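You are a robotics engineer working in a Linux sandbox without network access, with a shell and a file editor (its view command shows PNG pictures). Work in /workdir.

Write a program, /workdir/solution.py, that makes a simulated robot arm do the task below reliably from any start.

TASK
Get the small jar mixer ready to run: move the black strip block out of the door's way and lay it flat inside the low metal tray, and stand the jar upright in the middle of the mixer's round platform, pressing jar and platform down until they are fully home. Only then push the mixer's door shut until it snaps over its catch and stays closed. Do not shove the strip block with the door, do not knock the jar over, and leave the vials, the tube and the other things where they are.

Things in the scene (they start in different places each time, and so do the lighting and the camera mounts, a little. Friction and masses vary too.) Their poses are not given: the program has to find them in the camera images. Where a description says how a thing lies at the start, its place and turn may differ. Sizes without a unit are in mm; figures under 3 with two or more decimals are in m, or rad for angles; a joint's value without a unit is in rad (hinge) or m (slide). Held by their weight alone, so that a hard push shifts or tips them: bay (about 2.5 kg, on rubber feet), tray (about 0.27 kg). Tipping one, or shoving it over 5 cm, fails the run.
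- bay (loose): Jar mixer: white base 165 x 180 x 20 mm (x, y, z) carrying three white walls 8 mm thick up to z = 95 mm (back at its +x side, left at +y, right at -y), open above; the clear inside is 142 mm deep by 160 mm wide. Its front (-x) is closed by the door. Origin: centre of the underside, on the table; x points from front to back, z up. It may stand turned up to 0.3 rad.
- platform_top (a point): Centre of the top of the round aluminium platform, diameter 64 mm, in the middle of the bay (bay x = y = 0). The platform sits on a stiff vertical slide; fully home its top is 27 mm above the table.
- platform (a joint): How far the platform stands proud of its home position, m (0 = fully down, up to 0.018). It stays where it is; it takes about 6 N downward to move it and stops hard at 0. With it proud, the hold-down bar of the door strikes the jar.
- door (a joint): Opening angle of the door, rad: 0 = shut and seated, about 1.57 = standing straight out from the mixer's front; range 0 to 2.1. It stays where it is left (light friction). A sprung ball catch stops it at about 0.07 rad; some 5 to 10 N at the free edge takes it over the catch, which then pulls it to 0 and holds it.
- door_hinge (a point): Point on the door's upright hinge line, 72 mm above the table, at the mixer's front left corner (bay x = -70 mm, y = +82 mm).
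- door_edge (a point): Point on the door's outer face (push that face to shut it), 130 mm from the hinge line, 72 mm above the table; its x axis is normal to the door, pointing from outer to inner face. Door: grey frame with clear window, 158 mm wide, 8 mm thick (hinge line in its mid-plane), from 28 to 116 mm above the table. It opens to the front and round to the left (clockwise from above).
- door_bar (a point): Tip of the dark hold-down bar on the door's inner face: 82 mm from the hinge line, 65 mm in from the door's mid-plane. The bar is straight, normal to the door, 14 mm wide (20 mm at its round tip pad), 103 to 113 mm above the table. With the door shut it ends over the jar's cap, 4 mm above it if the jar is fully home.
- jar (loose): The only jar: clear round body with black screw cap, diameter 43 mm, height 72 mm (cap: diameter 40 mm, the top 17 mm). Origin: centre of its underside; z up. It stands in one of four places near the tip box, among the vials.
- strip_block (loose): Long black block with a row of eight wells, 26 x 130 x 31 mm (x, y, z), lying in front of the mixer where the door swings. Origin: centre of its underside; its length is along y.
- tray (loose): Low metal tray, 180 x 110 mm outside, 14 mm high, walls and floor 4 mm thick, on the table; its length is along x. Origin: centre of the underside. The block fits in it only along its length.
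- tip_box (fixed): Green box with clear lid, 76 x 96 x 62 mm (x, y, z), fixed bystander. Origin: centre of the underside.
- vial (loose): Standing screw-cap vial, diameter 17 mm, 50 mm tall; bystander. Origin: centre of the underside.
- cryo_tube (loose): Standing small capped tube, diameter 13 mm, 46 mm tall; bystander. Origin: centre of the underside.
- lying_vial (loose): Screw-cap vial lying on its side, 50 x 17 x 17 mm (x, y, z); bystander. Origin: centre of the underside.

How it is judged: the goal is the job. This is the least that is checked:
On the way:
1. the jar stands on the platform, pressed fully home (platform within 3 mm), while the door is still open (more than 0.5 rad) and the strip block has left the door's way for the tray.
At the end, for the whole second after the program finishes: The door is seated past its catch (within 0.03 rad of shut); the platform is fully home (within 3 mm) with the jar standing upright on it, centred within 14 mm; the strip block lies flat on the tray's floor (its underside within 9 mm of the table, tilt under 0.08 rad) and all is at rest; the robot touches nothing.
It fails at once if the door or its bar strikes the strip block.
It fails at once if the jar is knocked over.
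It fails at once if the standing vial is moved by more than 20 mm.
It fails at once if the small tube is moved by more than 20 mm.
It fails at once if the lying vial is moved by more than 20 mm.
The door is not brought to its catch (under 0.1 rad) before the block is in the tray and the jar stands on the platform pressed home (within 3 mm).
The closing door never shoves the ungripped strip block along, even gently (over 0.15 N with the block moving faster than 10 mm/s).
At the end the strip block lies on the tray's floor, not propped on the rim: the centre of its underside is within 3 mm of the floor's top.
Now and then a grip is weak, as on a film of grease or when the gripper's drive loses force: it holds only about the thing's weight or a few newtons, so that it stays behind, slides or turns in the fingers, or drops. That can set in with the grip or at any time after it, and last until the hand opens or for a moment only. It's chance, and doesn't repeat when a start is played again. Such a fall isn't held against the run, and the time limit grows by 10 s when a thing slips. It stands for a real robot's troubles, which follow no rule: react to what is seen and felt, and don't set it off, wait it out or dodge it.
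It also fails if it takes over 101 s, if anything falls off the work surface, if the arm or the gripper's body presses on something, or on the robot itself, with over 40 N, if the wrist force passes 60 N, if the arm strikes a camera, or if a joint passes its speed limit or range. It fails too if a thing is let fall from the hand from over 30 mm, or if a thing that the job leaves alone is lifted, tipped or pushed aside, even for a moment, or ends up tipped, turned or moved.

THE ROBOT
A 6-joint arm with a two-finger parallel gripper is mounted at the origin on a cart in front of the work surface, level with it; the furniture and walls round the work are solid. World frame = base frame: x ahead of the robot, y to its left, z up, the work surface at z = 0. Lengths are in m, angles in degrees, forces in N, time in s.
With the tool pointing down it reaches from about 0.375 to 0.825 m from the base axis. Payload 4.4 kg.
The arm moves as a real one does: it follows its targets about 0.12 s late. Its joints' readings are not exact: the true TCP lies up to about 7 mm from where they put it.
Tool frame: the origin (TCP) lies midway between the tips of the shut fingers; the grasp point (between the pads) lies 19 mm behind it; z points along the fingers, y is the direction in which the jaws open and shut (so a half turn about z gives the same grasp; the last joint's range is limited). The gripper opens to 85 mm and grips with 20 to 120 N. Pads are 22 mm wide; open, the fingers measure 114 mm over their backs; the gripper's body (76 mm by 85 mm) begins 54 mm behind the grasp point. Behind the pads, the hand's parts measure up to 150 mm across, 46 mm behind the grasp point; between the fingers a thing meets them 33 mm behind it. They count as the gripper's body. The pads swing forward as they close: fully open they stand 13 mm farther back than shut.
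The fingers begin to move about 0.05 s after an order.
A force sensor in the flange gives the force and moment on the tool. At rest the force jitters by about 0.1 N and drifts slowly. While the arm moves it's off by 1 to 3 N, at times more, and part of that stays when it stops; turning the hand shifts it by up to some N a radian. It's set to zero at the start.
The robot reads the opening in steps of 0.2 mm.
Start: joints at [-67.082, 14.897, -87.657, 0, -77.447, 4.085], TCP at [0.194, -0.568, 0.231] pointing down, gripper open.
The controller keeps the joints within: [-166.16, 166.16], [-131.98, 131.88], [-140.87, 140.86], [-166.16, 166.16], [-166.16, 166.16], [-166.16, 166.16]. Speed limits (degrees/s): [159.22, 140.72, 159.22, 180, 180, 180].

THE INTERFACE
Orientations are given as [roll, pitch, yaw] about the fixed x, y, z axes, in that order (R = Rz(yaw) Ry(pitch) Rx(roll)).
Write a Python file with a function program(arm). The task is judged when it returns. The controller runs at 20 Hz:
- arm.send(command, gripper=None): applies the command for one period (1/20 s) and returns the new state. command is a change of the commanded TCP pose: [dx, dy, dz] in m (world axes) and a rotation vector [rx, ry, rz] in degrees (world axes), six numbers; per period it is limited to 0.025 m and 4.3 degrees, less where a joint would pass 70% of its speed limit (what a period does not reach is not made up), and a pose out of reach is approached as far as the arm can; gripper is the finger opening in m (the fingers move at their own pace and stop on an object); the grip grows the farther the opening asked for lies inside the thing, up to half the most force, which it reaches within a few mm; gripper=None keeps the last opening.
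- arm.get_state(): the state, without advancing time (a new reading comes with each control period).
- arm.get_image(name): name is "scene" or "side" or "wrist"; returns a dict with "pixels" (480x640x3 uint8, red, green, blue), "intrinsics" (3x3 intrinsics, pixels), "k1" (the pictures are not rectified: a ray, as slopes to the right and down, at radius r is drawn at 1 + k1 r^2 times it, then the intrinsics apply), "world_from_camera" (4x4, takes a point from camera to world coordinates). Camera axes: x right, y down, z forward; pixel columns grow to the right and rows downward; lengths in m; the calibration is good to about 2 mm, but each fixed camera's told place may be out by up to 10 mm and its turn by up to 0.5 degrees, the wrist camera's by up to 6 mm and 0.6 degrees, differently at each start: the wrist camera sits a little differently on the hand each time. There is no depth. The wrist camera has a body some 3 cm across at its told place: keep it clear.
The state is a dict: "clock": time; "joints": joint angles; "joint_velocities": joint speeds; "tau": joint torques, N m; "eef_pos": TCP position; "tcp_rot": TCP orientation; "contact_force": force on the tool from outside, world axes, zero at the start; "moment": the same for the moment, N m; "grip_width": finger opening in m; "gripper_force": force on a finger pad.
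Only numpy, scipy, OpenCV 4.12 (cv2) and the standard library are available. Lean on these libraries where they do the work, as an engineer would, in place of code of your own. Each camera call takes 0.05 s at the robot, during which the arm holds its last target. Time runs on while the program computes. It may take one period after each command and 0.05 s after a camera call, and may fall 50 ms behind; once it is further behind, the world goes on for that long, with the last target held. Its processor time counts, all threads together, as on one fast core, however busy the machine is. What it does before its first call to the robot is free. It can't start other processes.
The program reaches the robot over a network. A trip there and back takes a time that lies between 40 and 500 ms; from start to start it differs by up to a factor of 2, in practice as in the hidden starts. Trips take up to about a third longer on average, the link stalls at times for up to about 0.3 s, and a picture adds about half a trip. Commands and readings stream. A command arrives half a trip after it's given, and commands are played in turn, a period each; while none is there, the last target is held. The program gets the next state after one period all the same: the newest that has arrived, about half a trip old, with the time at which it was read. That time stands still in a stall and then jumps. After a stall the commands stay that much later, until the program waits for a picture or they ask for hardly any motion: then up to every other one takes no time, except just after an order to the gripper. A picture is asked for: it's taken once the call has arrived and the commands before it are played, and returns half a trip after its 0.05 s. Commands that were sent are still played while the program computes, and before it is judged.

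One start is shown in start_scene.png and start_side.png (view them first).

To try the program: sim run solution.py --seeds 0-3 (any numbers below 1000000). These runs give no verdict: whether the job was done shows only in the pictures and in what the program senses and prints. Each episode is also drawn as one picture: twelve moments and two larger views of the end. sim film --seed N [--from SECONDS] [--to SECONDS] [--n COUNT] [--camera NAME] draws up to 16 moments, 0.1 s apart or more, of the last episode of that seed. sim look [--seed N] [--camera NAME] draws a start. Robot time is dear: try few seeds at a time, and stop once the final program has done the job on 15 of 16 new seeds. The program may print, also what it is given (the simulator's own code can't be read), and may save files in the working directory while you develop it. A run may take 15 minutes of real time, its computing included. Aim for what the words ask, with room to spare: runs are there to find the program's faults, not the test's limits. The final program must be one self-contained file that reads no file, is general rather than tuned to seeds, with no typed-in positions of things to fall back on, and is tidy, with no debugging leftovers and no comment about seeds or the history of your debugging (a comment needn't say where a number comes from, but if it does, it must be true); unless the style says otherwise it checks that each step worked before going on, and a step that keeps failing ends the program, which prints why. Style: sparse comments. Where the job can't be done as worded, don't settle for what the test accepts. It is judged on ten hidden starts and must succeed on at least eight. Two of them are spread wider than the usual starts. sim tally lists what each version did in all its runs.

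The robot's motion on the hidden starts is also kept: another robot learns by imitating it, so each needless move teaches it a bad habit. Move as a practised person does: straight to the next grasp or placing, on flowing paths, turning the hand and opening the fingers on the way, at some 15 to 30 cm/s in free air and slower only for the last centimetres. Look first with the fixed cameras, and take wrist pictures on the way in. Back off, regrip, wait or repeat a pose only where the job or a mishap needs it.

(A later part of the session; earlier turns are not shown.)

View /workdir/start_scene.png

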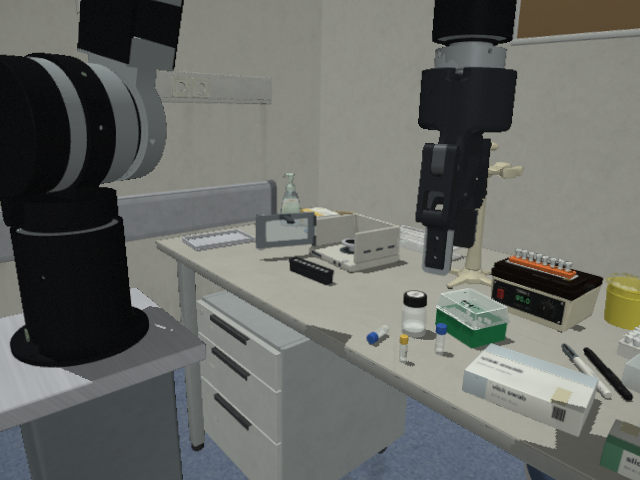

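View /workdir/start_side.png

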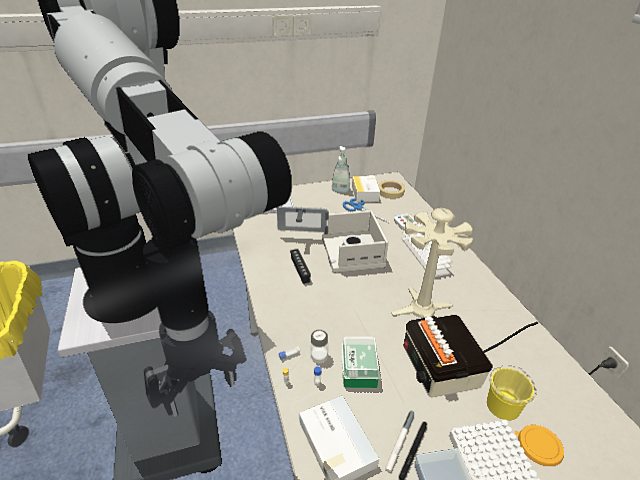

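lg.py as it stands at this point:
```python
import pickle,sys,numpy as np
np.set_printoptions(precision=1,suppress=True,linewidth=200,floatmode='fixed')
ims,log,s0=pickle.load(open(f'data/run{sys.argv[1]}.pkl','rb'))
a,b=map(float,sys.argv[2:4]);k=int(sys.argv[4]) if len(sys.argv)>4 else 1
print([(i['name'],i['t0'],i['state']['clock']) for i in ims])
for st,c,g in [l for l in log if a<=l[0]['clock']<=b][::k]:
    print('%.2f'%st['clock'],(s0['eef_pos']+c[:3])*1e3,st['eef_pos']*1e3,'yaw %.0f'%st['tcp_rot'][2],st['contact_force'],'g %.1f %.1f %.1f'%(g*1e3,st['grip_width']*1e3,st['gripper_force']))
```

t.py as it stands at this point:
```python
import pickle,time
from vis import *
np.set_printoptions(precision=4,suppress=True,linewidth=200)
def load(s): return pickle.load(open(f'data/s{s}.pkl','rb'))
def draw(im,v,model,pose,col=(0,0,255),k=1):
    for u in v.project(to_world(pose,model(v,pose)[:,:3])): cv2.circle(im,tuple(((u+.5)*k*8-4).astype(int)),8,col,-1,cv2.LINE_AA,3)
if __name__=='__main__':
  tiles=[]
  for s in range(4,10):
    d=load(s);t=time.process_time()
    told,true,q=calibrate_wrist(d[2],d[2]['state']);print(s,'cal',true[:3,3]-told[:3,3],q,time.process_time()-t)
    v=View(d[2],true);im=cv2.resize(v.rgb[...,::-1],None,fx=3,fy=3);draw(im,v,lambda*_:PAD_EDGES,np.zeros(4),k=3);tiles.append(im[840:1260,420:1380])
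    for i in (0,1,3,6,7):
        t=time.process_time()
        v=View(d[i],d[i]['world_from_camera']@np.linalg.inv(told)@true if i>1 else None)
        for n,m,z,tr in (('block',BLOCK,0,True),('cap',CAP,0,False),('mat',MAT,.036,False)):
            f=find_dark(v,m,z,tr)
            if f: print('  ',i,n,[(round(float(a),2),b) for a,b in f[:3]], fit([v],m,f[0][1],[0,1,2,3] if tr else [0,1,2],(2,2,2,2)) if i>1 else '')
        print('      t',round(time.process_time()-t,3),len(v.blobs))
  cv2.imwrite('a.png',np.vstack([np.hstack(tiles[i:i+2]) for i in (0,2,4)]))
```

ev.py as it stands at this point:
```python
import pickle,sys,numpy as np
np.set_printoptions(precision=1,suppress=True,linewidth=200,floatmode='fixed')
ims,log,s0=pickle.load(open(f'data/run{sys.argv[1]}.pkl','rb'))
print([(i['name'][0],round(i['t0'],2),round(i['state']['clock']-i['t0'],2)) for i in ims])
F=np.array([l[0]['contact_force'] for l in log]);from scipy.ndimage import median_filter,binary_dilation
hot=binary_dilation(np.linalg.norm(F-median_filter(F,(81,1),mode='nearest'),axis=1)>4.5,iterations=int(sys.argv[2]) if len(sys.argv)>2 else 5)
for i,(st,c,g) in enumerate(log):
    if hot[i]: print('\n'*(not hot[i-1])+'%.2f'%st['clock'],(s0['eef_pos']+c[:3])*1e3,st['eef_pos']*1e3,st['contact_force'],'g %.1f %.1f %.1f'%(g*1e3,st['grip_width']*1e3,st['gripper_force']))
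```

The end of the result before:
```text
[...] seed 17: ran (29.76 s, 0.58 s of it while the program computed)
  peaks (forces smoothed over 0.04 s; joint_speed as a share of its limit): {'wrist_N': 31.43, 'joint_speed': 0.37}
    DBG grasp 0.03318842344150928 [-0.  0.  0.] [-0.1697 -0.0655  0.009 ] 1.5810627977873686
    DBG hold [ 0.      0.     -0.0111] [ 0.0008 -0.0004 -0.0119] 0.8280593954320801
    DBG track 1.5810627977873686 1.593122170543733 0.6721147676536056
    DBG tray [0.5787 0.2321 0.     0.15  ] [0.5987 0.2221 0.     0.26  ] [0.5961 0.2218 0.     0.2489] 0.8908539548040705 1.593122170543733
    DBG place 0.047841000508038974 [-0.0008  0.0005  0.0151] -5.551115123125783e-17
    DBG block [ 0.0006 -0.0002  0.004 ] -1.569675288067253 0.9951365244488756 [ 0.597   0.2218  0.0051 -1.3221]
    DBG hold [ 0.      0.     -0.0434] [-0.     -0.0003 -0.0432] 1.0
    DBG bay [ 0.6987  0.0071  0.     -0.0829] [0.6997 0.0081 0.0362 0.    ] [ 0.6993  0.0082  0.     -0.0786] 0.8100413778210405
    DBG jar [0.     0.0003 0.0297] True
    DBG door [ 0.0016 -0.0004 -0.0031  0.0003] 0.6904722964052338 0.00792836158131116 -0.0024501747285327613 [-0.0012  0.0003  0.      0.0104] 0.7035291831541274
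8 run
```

```bash
cd /workdir; python3 lg.py 10 5 6.6; python3 lg.py 14 5.2 8.5 2; python3 lg.py 15 10.3 12.6 2;python3 - <<'E'
from t import *
o=[]
for s,ks in ((12,(4,5,6)),(14,(4,5,6)),(15,(4,5,-1))):
    ims,log,s0=pickle.load(open(f'data/run{s}.pkl','rb'))
    o.append(np.hstack([ims[k]['pixels'][...,::-1] for k in ks]))
cv2.imwrite('a.png',np.vstack(o))
E
```

View /workdir/a.png

```text
[('wrist', 0.0, 0.1333), ('scene', 0.1333, 0.3), ('side', 0.3, 0.4917), ('wrist', 3.2667, 3.5333), ('wrist', 8.0083, 8.3667), ('wrist', 13.7667, 14.0833), ('wrist', 16.4833, 16.6917), ('wrist', 20.4917, 20.6833), ('wrist', 23.9833, 24.1667), ('wrist', 29.15, 29.4833)]
5.08 [512.1 -52.1  10.8] [510.8 -52.9  26.8] yaw -86 [-0.3  0.3 -0.9] g 52.0 52.0 0.0
5.12 [512.1 -52.1   9.7] [510.8 -52.9  26.6] yaw -86 [-0.9  0.4 -0.6] g 52.0 52.0 0.0
5.17 [512.1 -52.1   9.2] [511.2 -52.9  27.0] yaw -86 [-1.2  0.1  0.2] g 52.0 52.0 0.0
5.22 [512.1 -52.1   9.0] [513.1 -53.0  27.0] yaw -86 [-0.7 -0.1  0.3] g 52.0 52.0 0.0
5.28 [512.1 -52.1   9.0] [514.9 -53.0  26.6] yaw -86 [ 0.2  0.1 -0.2] g 52.0 52.0 0.0
5.33 [512.1 -52.1   9.6] [516.1 -53.0  25.1] yaw -86 [0.7 0.1 0.7] g 24.8 52.0 0.0
5.38 [512.1 -52.1  10.2] [516.3 -53.0  22.7] yaw -86 [ 0.7  0.2 -0.2] g 24.8 52.0 0.0
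5.42 [512.1 -52.1  10.8] [515.7 -53.0  20.0] yaw -86 [ 0.4  0.2 -0.7] g 24.8 52.0 0.0
5.48 [512.1 -52.1  11.4] [514.3 -53.0  15.8] yaw -86 [-0.3  0.5  0.2] g 24.8 52.0 0.0
5.51 [512.1 -52.1  12.0] [513.6 -53.0  14.1] yaw -86 [ 0.5  1.1 -0.1] g 24.8 52.0 0.0
5.54 [512.1 -52.1  12.0] [512.7 -53.0  11.9] yaw -86 [-0.6  0.1 -0.7] g 24.8 52.0 0.0
5.54 [512.1 -52.1  12.0] [512.7 -53.0  11.9] yaw -86 [-0.6  0.1 -0.7] g 24.8 52.0 0.0
5.68 [512.1 -52.1  12.0] [510.5 -52.9   7.7] yaw -86 [-0.8  0.3 -0.1] g 24.8 39.9 0.0
5.73 [512.1 -52.1  12.0] [510.5 -52.9   7.7] yaw -86 [-0.6  0.3  0.3] g 24.8 32.5 0.0
5.78 [512.1 -52.1  12.0] [510.6 -52.9   7.8] yaw -86 [-3.0  0.9 13.5] g 24.8 25.8 11.8
5.83 [512.1 -52.1  12.0] [510.7 -52.9   8.0] yaw -86 [-1.2 -0.2 -1.4] g 24.8 25.4 29.3
5.88 [512.1 -52.1  12.2] [511.1 -52.9   8.6] yaw -86 [-0.2  0.7 -1.4] g 24.7 25.4 29.4
5.93 [512.1 -52.1  12.9] [511.8 -52.9   9.6] yaw -86 [ 0.3  1.0 -0.7] g 24.5 25.4 29.4
5.97 [512.1 -52.1  14.8] [512.3 -52.9  10.4] yaw -86 [ 0.1  0.7 -1.3] g 24.4 25.4 29.4
6.03 [512.1 -52.1  18.2] [512.8 -53.0  11.2] yaw -86 [ 0.2  0.6 -1.3] g 24.2 25.4 29.4
6.08 [512.1 -52.1  23.3] [513.3 -53.0  11.9] yaw -86 [-0.4  0.7 -1.0] g 23.9 25.4 29.4
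6.13 [512.1 -52.1  29.9] [512.9 -53.0  12.4] yaw -86 [-0.2  0.1 -1.4] g 23.6 25.4 29.4
6.17 [512.1 -52.1  37.8] [512.7 -53.0  12.5] yaw -86 [-0.0  0.2 -1.2] g 23.2 25.4 32.3
6.22 [512.1 -52.1  46.5] [512.5 -52.9  12.6] yaw -86 [-0.5  0.6 -1.2] g 22.8 25.2 35.9
6.28 [512.1 -52.1  56.2] [511.9 -52.9  12.8] yaw -86 [ 0.1 -0.0 -1.6] g 22.3 25.2 40.1
6.33 [512.1 -52.1  66.7] [511.0 -52.9  13.4] yaw -86 [ 0.2  0.6 -1.9] g 21.7 25.0 45.2
6.38 [512.1 -52.1  78.4] [509.8 -52.9  15.0] yaw -86 [-0.0  0.6 -1.9] g 20.9 25.0 51.3
6.42 [512.1 -52.1  91.1] [508.9 -52.9  16.8] yaw -86 [ 0.1  0.2 -2.6] g 20.0 24.8 58.3
6.47 [512.1 -52.1 104.5] [507.2 -52.8  21.8] yaw -86 [-0.2 -0.5 -1.4] g 19.0 24.8 58.9
6.52 [512.0 -51.8 118.1] [506.1 -52.8  26.8] yaw -86 [ 0.6  0.7 -2.1] g 17.7 24.8 58.9
6.58 [511.8 -50.6 130.8] [505.2 -52.8  37.4] yaw -86 [-1.2  1.4 -2.5] g 16.1 24.8 58.9
[('wrist', 0.0, 0.1917), ('scene', 0.1917, 0.4333), ('side', 0.4333, 0.7167), ('wrist', 3.6083, 3.8917), ('wrist', 8.125, 8.4083), ('wrist', 12.6333, 12.9333), ('wrist', 16.625, 17.0667), ('wrist', 19.2167, 19.55), ('wrist', 23.3, 23.7167), ('wrist', 27.3417, 27.6583), ('wrist', 33.2417, 33.5417)]
5.22 [568.1 -10.7  34.9] [570.9 -12.1  92.4] yaw -75 [ 0.1 -0.7  0.7] g 52.0 52.0 0.0
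5.33 [568.1 -10.7  24.9] [570.9 -12.1  70.8] yaw -75 [-1.3  0.4 -0.5] g 52.0 52.0 0.0
5.42 [568.1 -10.7  17.8] [570.6 -12.1  51.1] yaw -75 [-0.8 -0.5 -0.8] g 52.0 52.0 0.0
5.51 [568.1 -10.7  12.5] [569.8 -12.1  37.2] yaw -75 [-0.5  1.1 -1.1] g 52.0 52.0 0.0
5.62 [568.1 -10.7   9.7] [568.3 -12.2  24.3] yaw -75 [ 0.0  0.2 -1.2] g 52.0 52.0 0.0
5.73 [568.1 -10.7   9.0] [568.4 -11.6  16.9] yaw -75 [ 0.3  0.3 -0.4] g 52.0 52.0 0.0
5.83 [568.1 -10.7   9.6] [569.1 -11.1  13.6] yaw -75 [-0.4 -0.4 -0.3] g 24.8 52.0 0.0
5.92 [568.1 -10.7  10.8] [569.2 -11.0  11.8] yaw -75 [-0.4  0.0  0.1] g 24.8 52.0 0.0
6.03 [568.1 -10.7  12.0] [568.9 -11.0  10.7] yaw -75 [ 0.2 -0.4  0.3] g 24.8 48.5 0.0
6.12 [568.1 -10.7  12.0] [568.9 -11.0  10.7] yaw -75 [ 0.3 -0.1  0.5] g 24.8 35.0 0.0
6.22 [568.1 -10.7  12.0] [568.9 -11.0  10.8] yaw -75 [-0.9  1.3 16.3] g 24.8 25.4 28.2
6.32 [568.1 -10.7  12.9] [568.9 -11.0  10.8] yaw -75 [-0.9  1.1 16.4] g 24.5 25.4 28.5
6.42 [568.1 -10.7  18.2] [568.9 -11.0  10.7] yaw -75 [ 0.3  0.1 -0.2] g 24.2 25.4 27.5
6.53 [568.1 -10.7  29.9] [568.9 -11.0  10.7] yaw -75 [0.2 0.1 0.1] g 23.6 25.8 6.6
6.61 [568.1 -10.7  46.5] [568.2 -11.0  10.8] yaw -75 [ 0.7  0.4 -0.1] g 22.8 25.8 5.6
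6.72 [568.1 -10.7  66.7] [565.3 -11.2  14.4] yaw -75 [-0.4  0.6 -2.2] g 21.7 25.8 5.0
6.80 [568.1 -10.7  91.1] [563.3 -11.3  22.4] yaw -75 [ 0.8 -0.6 -2.9] g 20.0 25.8 3.6
6.93 [568.0 -10.5 118.1] [561.4 -11.4  45.0] yaw -75 [-1.2  0.5 -1.4] g 17.7 21.8 0.0
7.03 [567.2  -6.1 141.9] [562.5 -11.3  68.0] yaw -75 [ 0.1  1.0 -2.6] g 14.3 20.1 0.0
7.13 [566.4  -2.0 156.7] [563.3 -11.3  93.7] yaw -75 [ 0.4  0.6 -0.9] g 13.4 17.8 0.0
7.23 [566.2  -0.7 161.1] [564.1 -10.5 120.7] yaw -75 [ 0.2  0.5 -1.2] g 13.4 14.5 0.0
7.33 [566.2  -0.7 161.1] [565.1  -7.0 143.3] yaw -74 [-0.7  1.1  1.6] g 85.0 13.4 0.0
7.43 [566.2  -0.7 161.1] [566.4  -2.3 161.1] yaw -73 [-0.9 -0.1  0.4] g 85.0 13.4 0.0
7.53 [566.2  -0.7 161.1] [567.1  -0.6 165.7] yaw -73 [-0.4  0.7 -0.3] g 85.0 24.3 0.0
7.62 [566.2  -0.8 161.4] [566.4  -0.6 164.7] yaw -73 [-1.0  0.6 -0.6] g 85.0 36.7 0.0
7.72 [565.9  -2.1 165.2] [565.3  -0.7 161.8] yaw -73 [ 0.4  0.5 -1.0] g 85.0 52.7 0.0
7.82 [565.2  -5.4 174.9] [564.7  -0.8 159.9] yaw -73 [-0.6  0.4 -0.6] g 85.0 66.1 0.0
7.91 [564.4  -8.8 185.0] [565.0  -0.7 160.1] yaw -73 [-0.4  0.1  0.6] g 85.0 78.7 0.0
8.02 [564.1 -10.4 189.5] [564.1  -0.8 162.0] yaw -73 [0.4 1.5 0.1] g 85.0 85.0 0.0
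8.12 [564.1 -10.5 190.0] [562.6  -3.3 169.2] yaw -73 [ 0.5  1.3 -0.8] g 85.0 85.0 0.0
[('wrist', 0.0, 0.15), ('scene', 0.15, 0.35), ('side', 0.35, 0.5667), ('wrist', 3.3167, 3.5833), ('wrist', 8.1833, 8.6167), ('wrist', 13.8583, 14.0917), ('wrist', 17.1417, 17.3583), ('wrist', 21.3167, 21.5333), ('wrist', 25.0583, 25.3417), ('wrist', 30.3833, 30.6)]
10.30 [436.8 377.0  21.2] [440.2 377.7  48.6] yaw 13 [-4.3 -0.8  0.1] g 13.4 24.6 59.3
10.38 [436.8 377.0  21.0] [438.9 377.1  39.7] yaw 13 [-3.1 -0.2 -0.2] g 13.4 24.6 59.3
10.50 [436.8 377.0  20.7] [437.6 376.9  29.8] yaw 13 [-3.4 -0.8  0.2] g 13.4 24.6 59.3
10.60 [436.8 377.0  20.4] [437.4 377.0  25.3] yaw 13 [-2.7 -0.7  0.4] g 13.4 24.6 59.3
10.71 [436.8 377.0  20.1] [437.2 377.0  23.0] yaw 13 [-2.6 -1.1 -0.4] g 13.4 24.6 59.3
10.80 [436.8 377.0  19.8] [437.3 377.1  22.5] yaw 13 [-3.3 -0.5 -0.3] g 13.4 24.6 59.3
10.91 [436.8 377.0  19.5] [437.5 377.3  22.3] yaw 13 [-3.5 -0.6 -0.3] g 13.4 24.6 59.3
10.94 [436.8 377.0  19.2] [437.5 377.3  22.1] yaw 13 [-3.4 -0.7  0.0] g 13.4 24.6 59.3
11.09 [436.8 377.0  19.2] [437.2 377.0  21.0] yaw 13 [-3.6 -0.9 -0.3] g 13.4 24.6 59.3
11.20 [436.8 377.0  18.9] [436.9 376.7  20.2] yaw 13 [-2.9 -0.8  0.4] g 13.4 24.6 59.3
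11.31 [436.8 377.0  18.6] [436.9 376.6  19.8] yaw 13 [-3.0 -1.4  0.5] g 13.4 24.6 59.3
11.40 [436.8 377.0  18.3] [436.9 376.7  19.6] yaw 13 [-2.9 -1.7  0.1] g 13.4 24.6 59.3
11.50 [436.8 377.0  18.0] [436.9 376.7  19.5] yaw 13 [-2.7 -1.5  0.0] g 13.4 24.6 59.3
11.58 [436.8 377.0  17.7] [436.9 376.7  19.3] yaw 13 [-2.8 -1.4  0.4] g 13.4 24.6 59.3
11.69 [436.8 377.0  17.4] [436.9 376.7  18.9] yaw 13 [-2.8 -1.2  0.3] g 13.4 24.6 59.3
11.78 [436.8 377.0  17.1] [436.9 376.7  18.6] yaw 13 [-2.6 -1.2  0.0] g 13.4 24.6 59.3
11.90 [436.8 377.0  16.8] [436.9 376.6  18.1] yaw 13 [-2.8 -1.3  0.4] g 13.4 24.6 59.3
11.98 [436.8 377.0  16.5] [436.9 376.6  17.9] yaw 13 [-3.1 -1.1  0.3] g 13.4 24.6 59.3
12.09 [436.8 377.0  16.2] [436.9 376.7  17.6] yaw 13 [-3.3 -1.1 -0.0] g 13.4 24.6 59.3
12.19 [436.8 377.0  15.9] [436.9 376.7  17.3] yaw 13 [-2.9 -1.5  0.5] g 13.4 24.6 59.3
12.28 [436.8 377.0  15.6] [436.9 376.7  17.1] yaw 13 [-3.2 -1.3  0.5] g 13.4 24.6 59.3
12.40 [436.8 377.0  15.3] [436.9 376.7  16.7] yaw 13 [-3.2 -0.7  0.8] g 13.4 24.6 59.3
12.50 [436.8 377.0  15.0] [436.9 376.7  16.4] yaw 13 [-3.0 -0.8  0.4] g 13.4 24.6 59.3
12.59 [436.8 377.0  15.9] [436.9 376.7  16.1] yaw 13 [-3.0 -1.0  0.8] g 40.0 24.6 59.3
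```

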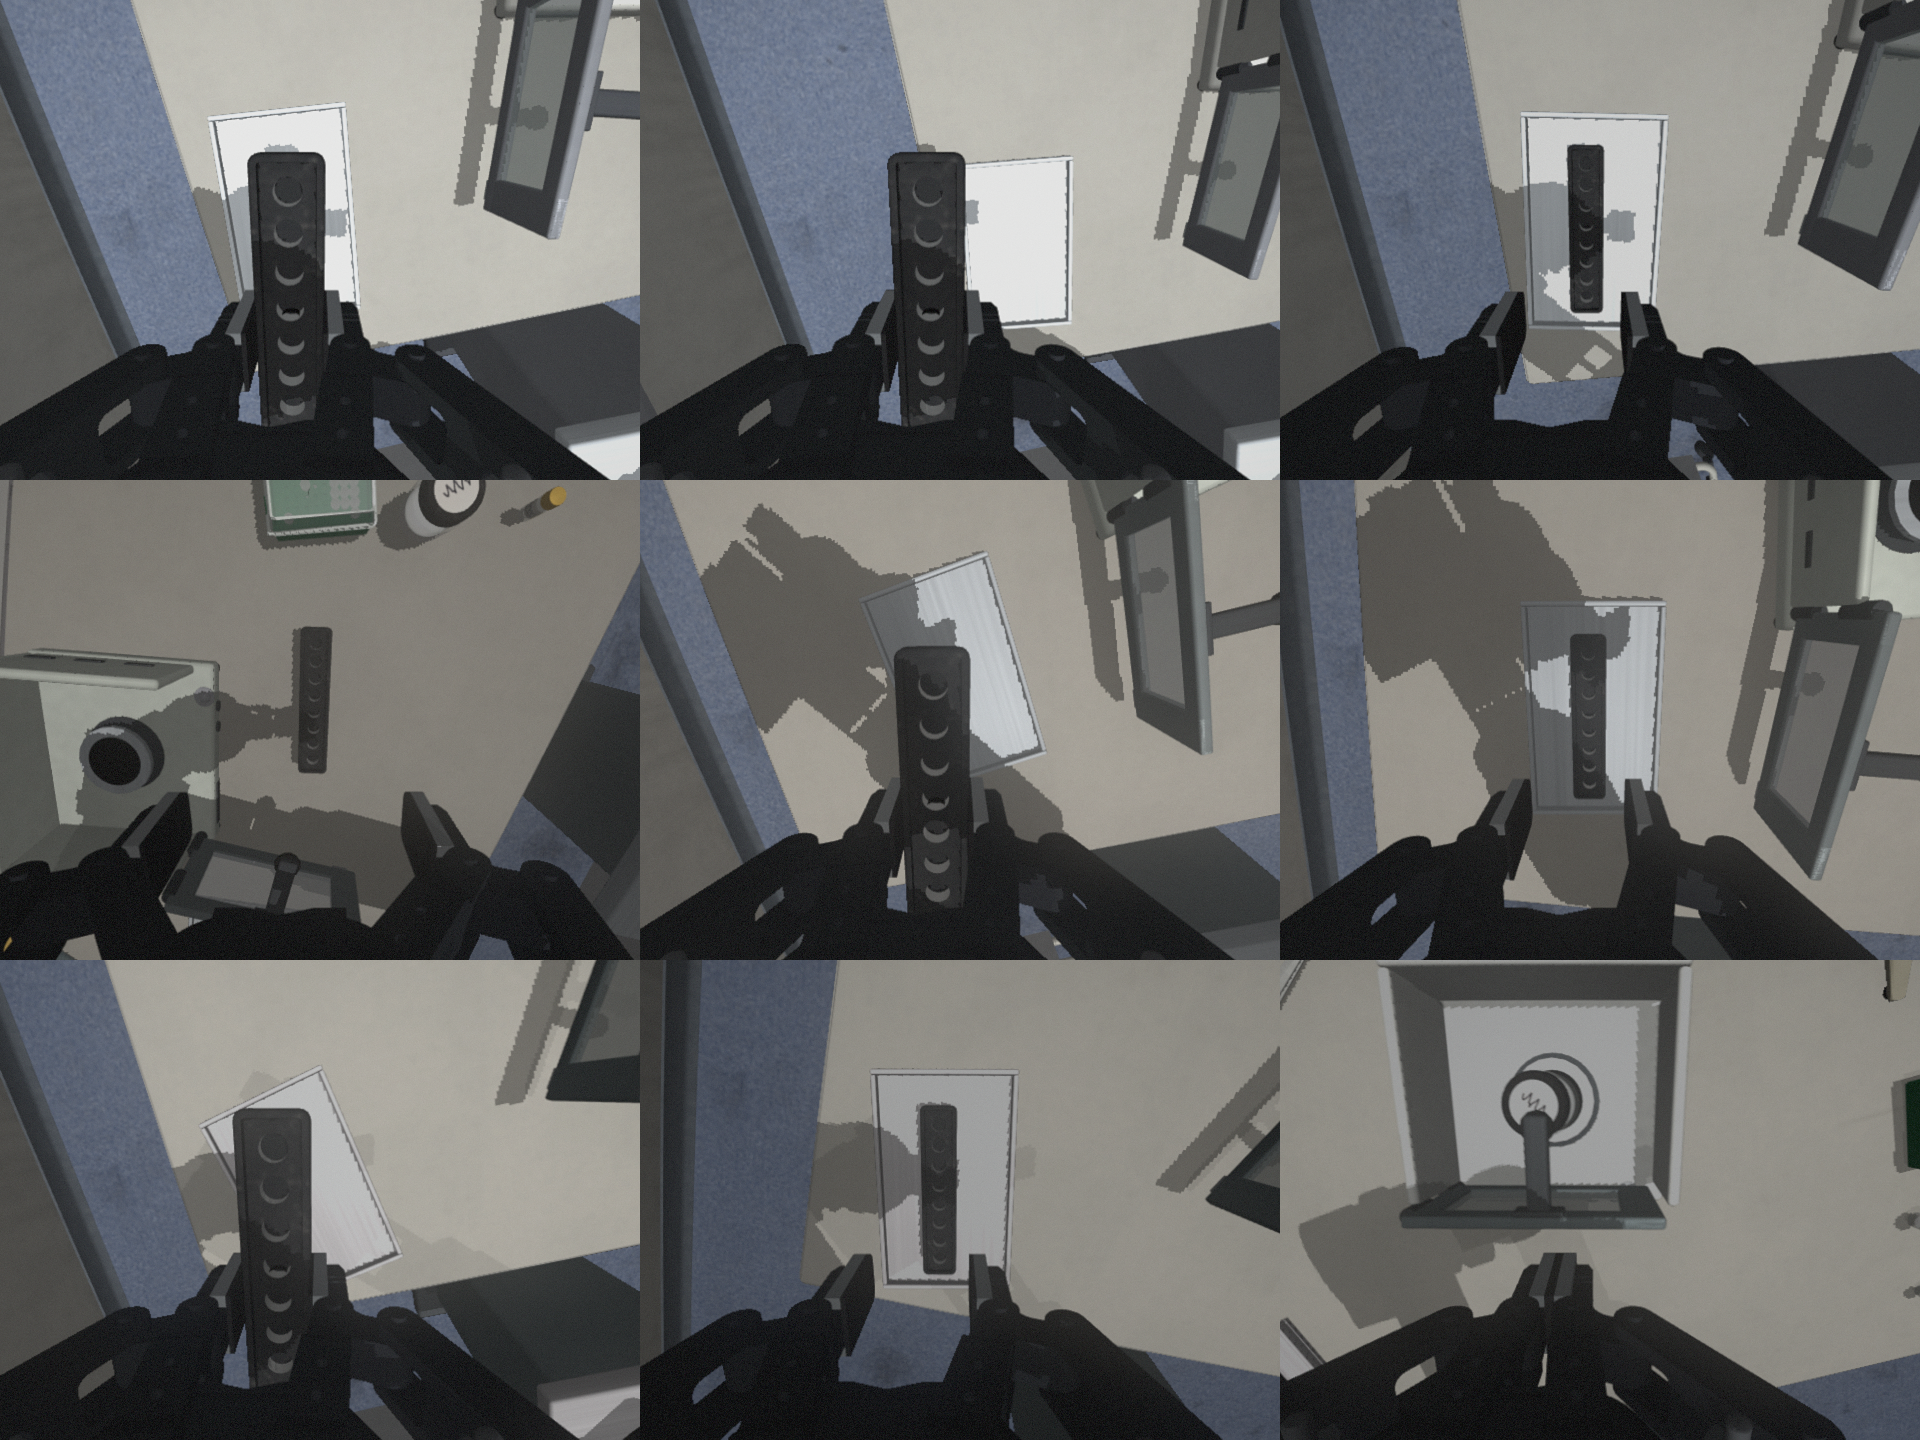

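```bash
cd /workdir; python3 - <<'E'
import pickle,numpy as np
from scipy.signal import find_peaks
for s in range(10,18):
    ims,log,s0=pickle.load(open(f'data/run{s}.pkl','rb'))
    F=np.array([l[0]['contact_force'] for l in log]);from scipy.ndimage import median_filter
    f=np.linalg.norm(F-median_filter(F,(81,1),mode='nearest'),axis=1)
    print(s,[(round(log[i][0]['clock'],1),int(f[i]),int(log[i][0]['eef_pos'][2]*1e3),int(log[i][0]['gripper_force'])) for i in find_peaks(f,height=8,distance=12)[0]])
E
python3 ev.py 11 4 | head -80; time (for s in $(seq 100 179); do echo $s $(sim look --seed $s --camera side) $(sim look --seed $s --camera scene); done > looks.txt)
```

```text
10 [(5.8, 14, 7, 11), (18.4, 22, 43, 33), (23.0, 22, 69, 62), (27.4, 16, 95, 6), (28.6, 8, 83, 4)]
11 [(5.9, 26, 10, 37), (21.1, 34, 67, 63), (25.5, 16, 96, 5)]
12 [(6.5, 23, 10, 37), (12.5, 13, 14, 61), (19.5, 17, 43, 37), (24.3, 30, 69, 63), (29.0, 15, 94, 5)]
13 [(5.7, 22, 10, 35), (10.6, 27, 14, 62), (17.1, 18, 43, 44), (22.1, 29, 70, 63), (25.1, 11, 94, 2), (26.6, 16, 96, 6), (27.4, 9, 83, 4)]
14 [(6.3, 16, 10, 28), (10.7, 19, 9, 35), (15.5, 27, 13, 62), (21.3, 17, 41, 30), (26.5, 29, 67, 63), (31.1, 13, 95, 4), (32.7, 10, 84, 3)]
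15 [(6.0, 23, 10, 38), (19.2, 19, 43, 37), (24.1, 27, 69, 63), (28.7, 17, 93, 6)]
16 [(6.1, 21, 10, 31), (17.4, 24, 43, 34), (22.1, 33, 70, 63), (26.6, 12, 96, 4)]
17 [(5.8, 24, 11, 41), (17.0, 19, 43, 36), (22.1, 31, 70, 63), (26.3, 15, 95, 5)]
[('w', 0.0, 0.16), ('s', 0.16, 0.16), ('s', 0.32, 0.3), ('w', 3.27, 0.21), ('w', 8.07, 0.25), ('w', 11.73, 0.24), ('w', 14.28, 0.29), ('w', 17.92, 0.43), ('w', 22.06, 0.34), ('w', 27.26, 0.22)]

5.43 [455.7 -49.0  11.4] [457.0 -49.3  11.4] [-1.1  0.0  0.9] g 24.8 52.0 0.0
5.49 [455.7 -49.0  12.0] [456.8 -49.4  10.9] [-0.9 -0.1  0.1] g 24.8 44.9 0.0
5.54 [455.7 -49.0  12.0] [456.7 -49.4  10.9] [-1.0  0.1  0.4] g 24.8 37.4 0.0
5.59 [455.7 -49.0  12.0] [456.7 -49.4  10.9] [-1.1 -0.1  0.3] g 24.8 30.0 0.0
5.64 [455.7 -49.0  12.0] [456.8 -49.4  11.0] [-4.4  0.5 17.7] g 24.8 25.4 26.8
5.70 [455.7 -49.0  12.2] [456.8 -49.4  11.0] [-4.4  0.8 21.3] g 24.7 25.4 28.9
5.73 [455.7 -49.0  12.9] [456.8 -49.4  11.0] [-4.4  1.0 21.2] g 24.5 25.4 28.9
5.80 [455.7 -49.0  14.8] [456.8 -49.4  11.0] [-4.2  0.9 21.3] g 24.4 25.4 28.9
5.85 [455.7 -49.0  18.2] [456.8 -49.4  11.0] [-4.8  1.0 22.9] g 24.2 25.4 31.4
5.88 [455.7 -49.0  23.3] [456.8 -49.4  11.0] [-4.6  0.9 23.5] g 23.9 25.4 31.8
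5.94 [455.7 -49.0  29.9] [456.8 -49.4  11.0] [-5.7  1.1 26.3] g 23.6 25.2 37.6
6.00 [455.7 -49.0  37.8] [456.6 -49.4  11.2] [-0.7  0.1 -0.8] g 23.2 25.0 42.2
6.05 [455.7 -49.0  46.5] [455.6 -49.3  12.2] [-0.5 -0.3 -1.2] g 22.8 25.0 47.9
6.09 [455.7 -49.0  56.2] [453.9 -49.3  13.8] [-1.3 -0.0 -0.7] g 22.3 24.8 52.7
6.12 [455.7 -49.0  66.7] [452.9 -49.3  15.3] [-1.2  0.1 -0.8] g 21.7 24.8 55.6

16.02 [ 483.4 -187.0   45.0] [ 482.2 -186.8   41.1] [1.8 0.4 0.6] g 38.8 64.0 0.0
16.07 [ 483.4 -187.0   45.0] [ 482.5 -187.0   41.0] [1.6 0.6 0.4] g 38.8 59.4 0.0
16.12 [ 483.4 -187.0   45.0] [ 482.5 -187.0   41.0] [1.8 0.5 0.2] g 38.8 52.1 0.0
16.18 [ 483.4 -187.0   45.0] [ 482.5 -187.0   41.1] [1.6 0.6 0.3] g 38.8 44.7 0.2
16.23 [ 483.4 -187.0   45.0] [ 482.7 -187.0   41.4] [ 1.1 -0.3  5.1] g 38.8 39.5 28.3
16.27 [ 483.4 -187.0   45.2] [ 483.0 -187.1   41.9] [ 2.3 -0.2 -1.6] g 38.7 39.5 32.1
16.32 [ 483.4 -187.0   46.1] [ 483.5 -187.3   42.8] [ 2.2  0.5 -1.0] g 38.5 39.5 32.1
16.37 [ 483.4 -187.0   48.3] [ 484.0 -187.4   43.8] [ 2.4  0.5 -1.2] g 38.3 39.5 32.1
16.43 [ 483.4 -187.0   52.3] [ 484.5 -187.6   44.7] [ 1.2  0.9 -1.3] g 38.0 39.5 32.1

20.61 [647.7 -20.5  66.7] [648.6 -20.4  69.9] [ 0.9 -0.1  2.6] g 27.5 38.8 59.6
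20.62 [647.7 -20.5  66.4] [648.6 -20.4  69.9] [ 1.2 -0.2  2.5] g 27.5 38.8 59.6
20.68 [647.7 -20.5  66.2] [648.4 -20.4  69.6] [1.7 0.6 2.5] g 27.5 38.8 59.7
20.75 [647.7 -20.5  65.9] [648.0 -20.4  68.8] [2.0 0.3 2.2] g 27.5 38.8 59.7
20.80 [647.7 -20.5  65.7] [647.8 -20.4  68.3] [2.0 0.8 5.7] g 27.5 38.8 60.0
20.86 [647.7 -20.5  65.4] [647.9 -20.4  67.9] [ 1.7  0.4 27.9] g 27.5 38.8 62.5
20.88 [647.7 -20.5  67.4] [648.0 -20.4  67.9] [ 1.3  0.2 32.7] g 27.5 38.8 63.1
20.94 [647.7 -20.5  67.4] [648.0 -20.4  67.9] [ 0.1  0.2 34.1] g 64.0 38.8 63.3
20.98 [647.7 -20.5  67.4] [648.1 -20.4  67.9] [-0.4  0.2 34.5] g 64.0 38.8 63.3
21.05 [647.7 -20.5  67.4] [648.2 -20.4  67.8] [-1.5 -0.0 34.8] g 64.0 38.8 63.3
21.11 [647.7 -20.5  67.4] [648.2 -20.4  67.8] [-2.3  0.1 35.0] g 64.0 38.8 63.3
21.16 [647.7 -20.5  67.4] [648.2 -20.4  67.8] [-0.2 -0.3 22.5] g 64.0 39.3 37.0
21.20 [647.7 -20.5  67.4] [648.1 -20.4  67.6] [2.2 0.7 1.1] g 64.0 44.7 0.0
21.23 [647.7 -20.5  67.6] [648.1 -20.4  67.6] [1.5 0.4 1.2] g 64.0 48.3 0.0
21.31 [647.7 -20.5  68.5] [648.1 -20.4  67.6] [2.0 0.5 1.0] g 64.0 60.5 0.0
21.36 [647.7 -20.5  70.7] [648.1 -20.4  67.6] [1.7 0.5 1.0] g 64.0 63.8 0.0

25.20 [540.5 -56.3  97.2] [526.3 -48.0 100.3] [1.6 0.1 0.5] g 0.0 -0.0 0.2
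25.25 [541.9 -57.0  95.6] [530.1 -51.1  99.3] [ 1.7 -0.2  0.6] g 0.0 -0.0 0.2
25.32 [543.2 -57.6  93.9] [534.5 -54.0  98.4] [ 0.8 -0.1  0.5] g 0.0 -0.0 0.2
25.37 [544.4 -58.1  92.1] [537.2 -55.3  97.9] [0.4 0.2 0.1] g 0.0 -0.0 0.2
25.42 [545.7 -58.7  90.3] [539.0 -56.1  97.4] [-2.6  0.8  4.6] g 0.0 -0.0 2.2
25.46 [546.9 -59.2  88.6] [540.0 -56.5  96.9] [-10.6   2.3  12.6] g 0.0 0.0 5.8
25.52 [548.0 -59.7  87.0] [540.9 -57.0  95.9] [-8.7  2.0 11.6] g 0.0 -0.0 4.9
25.57 [548.9 -60.1  85.7] [541.3 -57.4  94.9] [-7.0  2.8 10.3] g 0.0 -0.0 4.4
25.62 [549.6 -60.4  84.8] [541.7 -57.8  93.6] [-5.9  2.9  9.2] g 0.0 -0.0 4.1
25.68 [550.0 -60.6  84.2] [542.6 -58.3  92.1] [-5.8  2.1  8.2] g 0.0 0.0 3.5
25.72 [550.2 -60.7  83.8] [543.8 -58.7  90.8] [-4.2  2.3  7.2] g 0.0 0.0 2.8
25.77 [550.3 -60.7  83.7] [545.0 -59.2  89.0] [-2.3  1.9  4.9] g 0.0 0.0 2.1
25.81 [550.3 -60.7  83.7] [545.8 -59.6  87.7] [-1.7  1.0  4.4] g 0.0 0.0 1.8
25.88 [550.3 -60.7  83.7] [547.4 -60.1  85.8] [-0.7  0.9  3.3] g 0.0 0.0 1.1
25.93 [550.3 -60.7  83.7] [548.2 -60.4  84.7] [0.8 0.8 1.8] g 0.0 0.0 0.7
25.96 [550.3 -60.7  83.7] [548.5 -60.5  84.3] [0.4 1.0 1.6] g 0.0 0.0 0.5
26.02 [550.3 -60.7  83.7] [549.0 -60.7  83.9] [0.5 0.2 1.4] g 0.0 0.0 0.5
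26.07 [550.3 -60.7  83.7] [549.3 -60.7  83.9] [0.4 0.6 1.2] g 0.0 0.0 0.4
26.12 [550.3 -60.7  83.7] [549.4 -60.8  83.9] [-1.0  0.8  1.5] g 0.0 0.0 1.0
26.15 [550.3 -60.7  83.7] [549.4 -60.8  83.9] [-1.1  1.1  1.7] g 0.0 0.0 1.1
26.22 [550.3 -60.7  83.7] [549.4 -60.8  83.9] [-2.8  1.5  2.2] g 0.0 0.0 1.9
26.27 [550.2 -60.7  83.7] [549.5 -60.8  83.9] [-3.7  1.6  2.4] g 0.0 0.0 2.4
26.32 [549.9 -60.5  83.7] [549.5 -60.8  83.9] [-4.9  2.1  2.9] g 0.0 0.0 3.0
26.35 [549.1 -60.2  83.7] [549.5 -60.8  83.9] [-4.9  2.3  2.8] g 0.0 0.0 3.0
26.43 [547.7 -59.6  83.8] [549.5 -60.8  83.9] [-5.0  2.5  2.8] g 0.0 0.0 3.0
26.47 [545.7 -58.7  84.5] [549.5 -60.8  83.9] [-5.0  2.3  2.9] g 0.0 0.0 3.0
26.51 [543.5 -57.7  86.3] [549.5 -60.8  83.9] [-4.9  2.3  2.8] g 0.0 0.0 3.0
26.57 [541.5 -56.8  89.7] [549.5 -60.8  83.9] [-5.0  2.3  2.9] g 0.0 0.0 3.0
26.62 [539.8 -56.1  95.0] [549.5 -60.8  83.9] [-4.7  2.1 -0.1] g 0.0 0.0 3.0
26.68 [538.9 -55.6 102.2] [549.5 -60.8  84.5] [-2.8  1.4 -3.6] g 0.0 -0.0 2.0
26.73 [538.9 -54.9 110.8] [548.8 -60.8  85.4] [ 1.7  0.7 -0.4] g 0.0 0.0 0.0
26.77 [540.1 -53.6 120.1] [547.6 -60.7  87.0] [ 2.3  0.5 -0.3] g 0.0 0.0 0.0
26.82 [542.8 -51.1 129.4] [546.1 -60.3  89.9] [ 3.0  0.1 -0.5] g 0.0 0.0 0.0
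26.86 [547.1 -47.2 138.3] [543.8 -59.6  92.9] [ 1.6  0.0 -0.8] g 0.0 0.0 0.0

real	7m4.667s
user	0m6.324s
sys	0m1.462s
```

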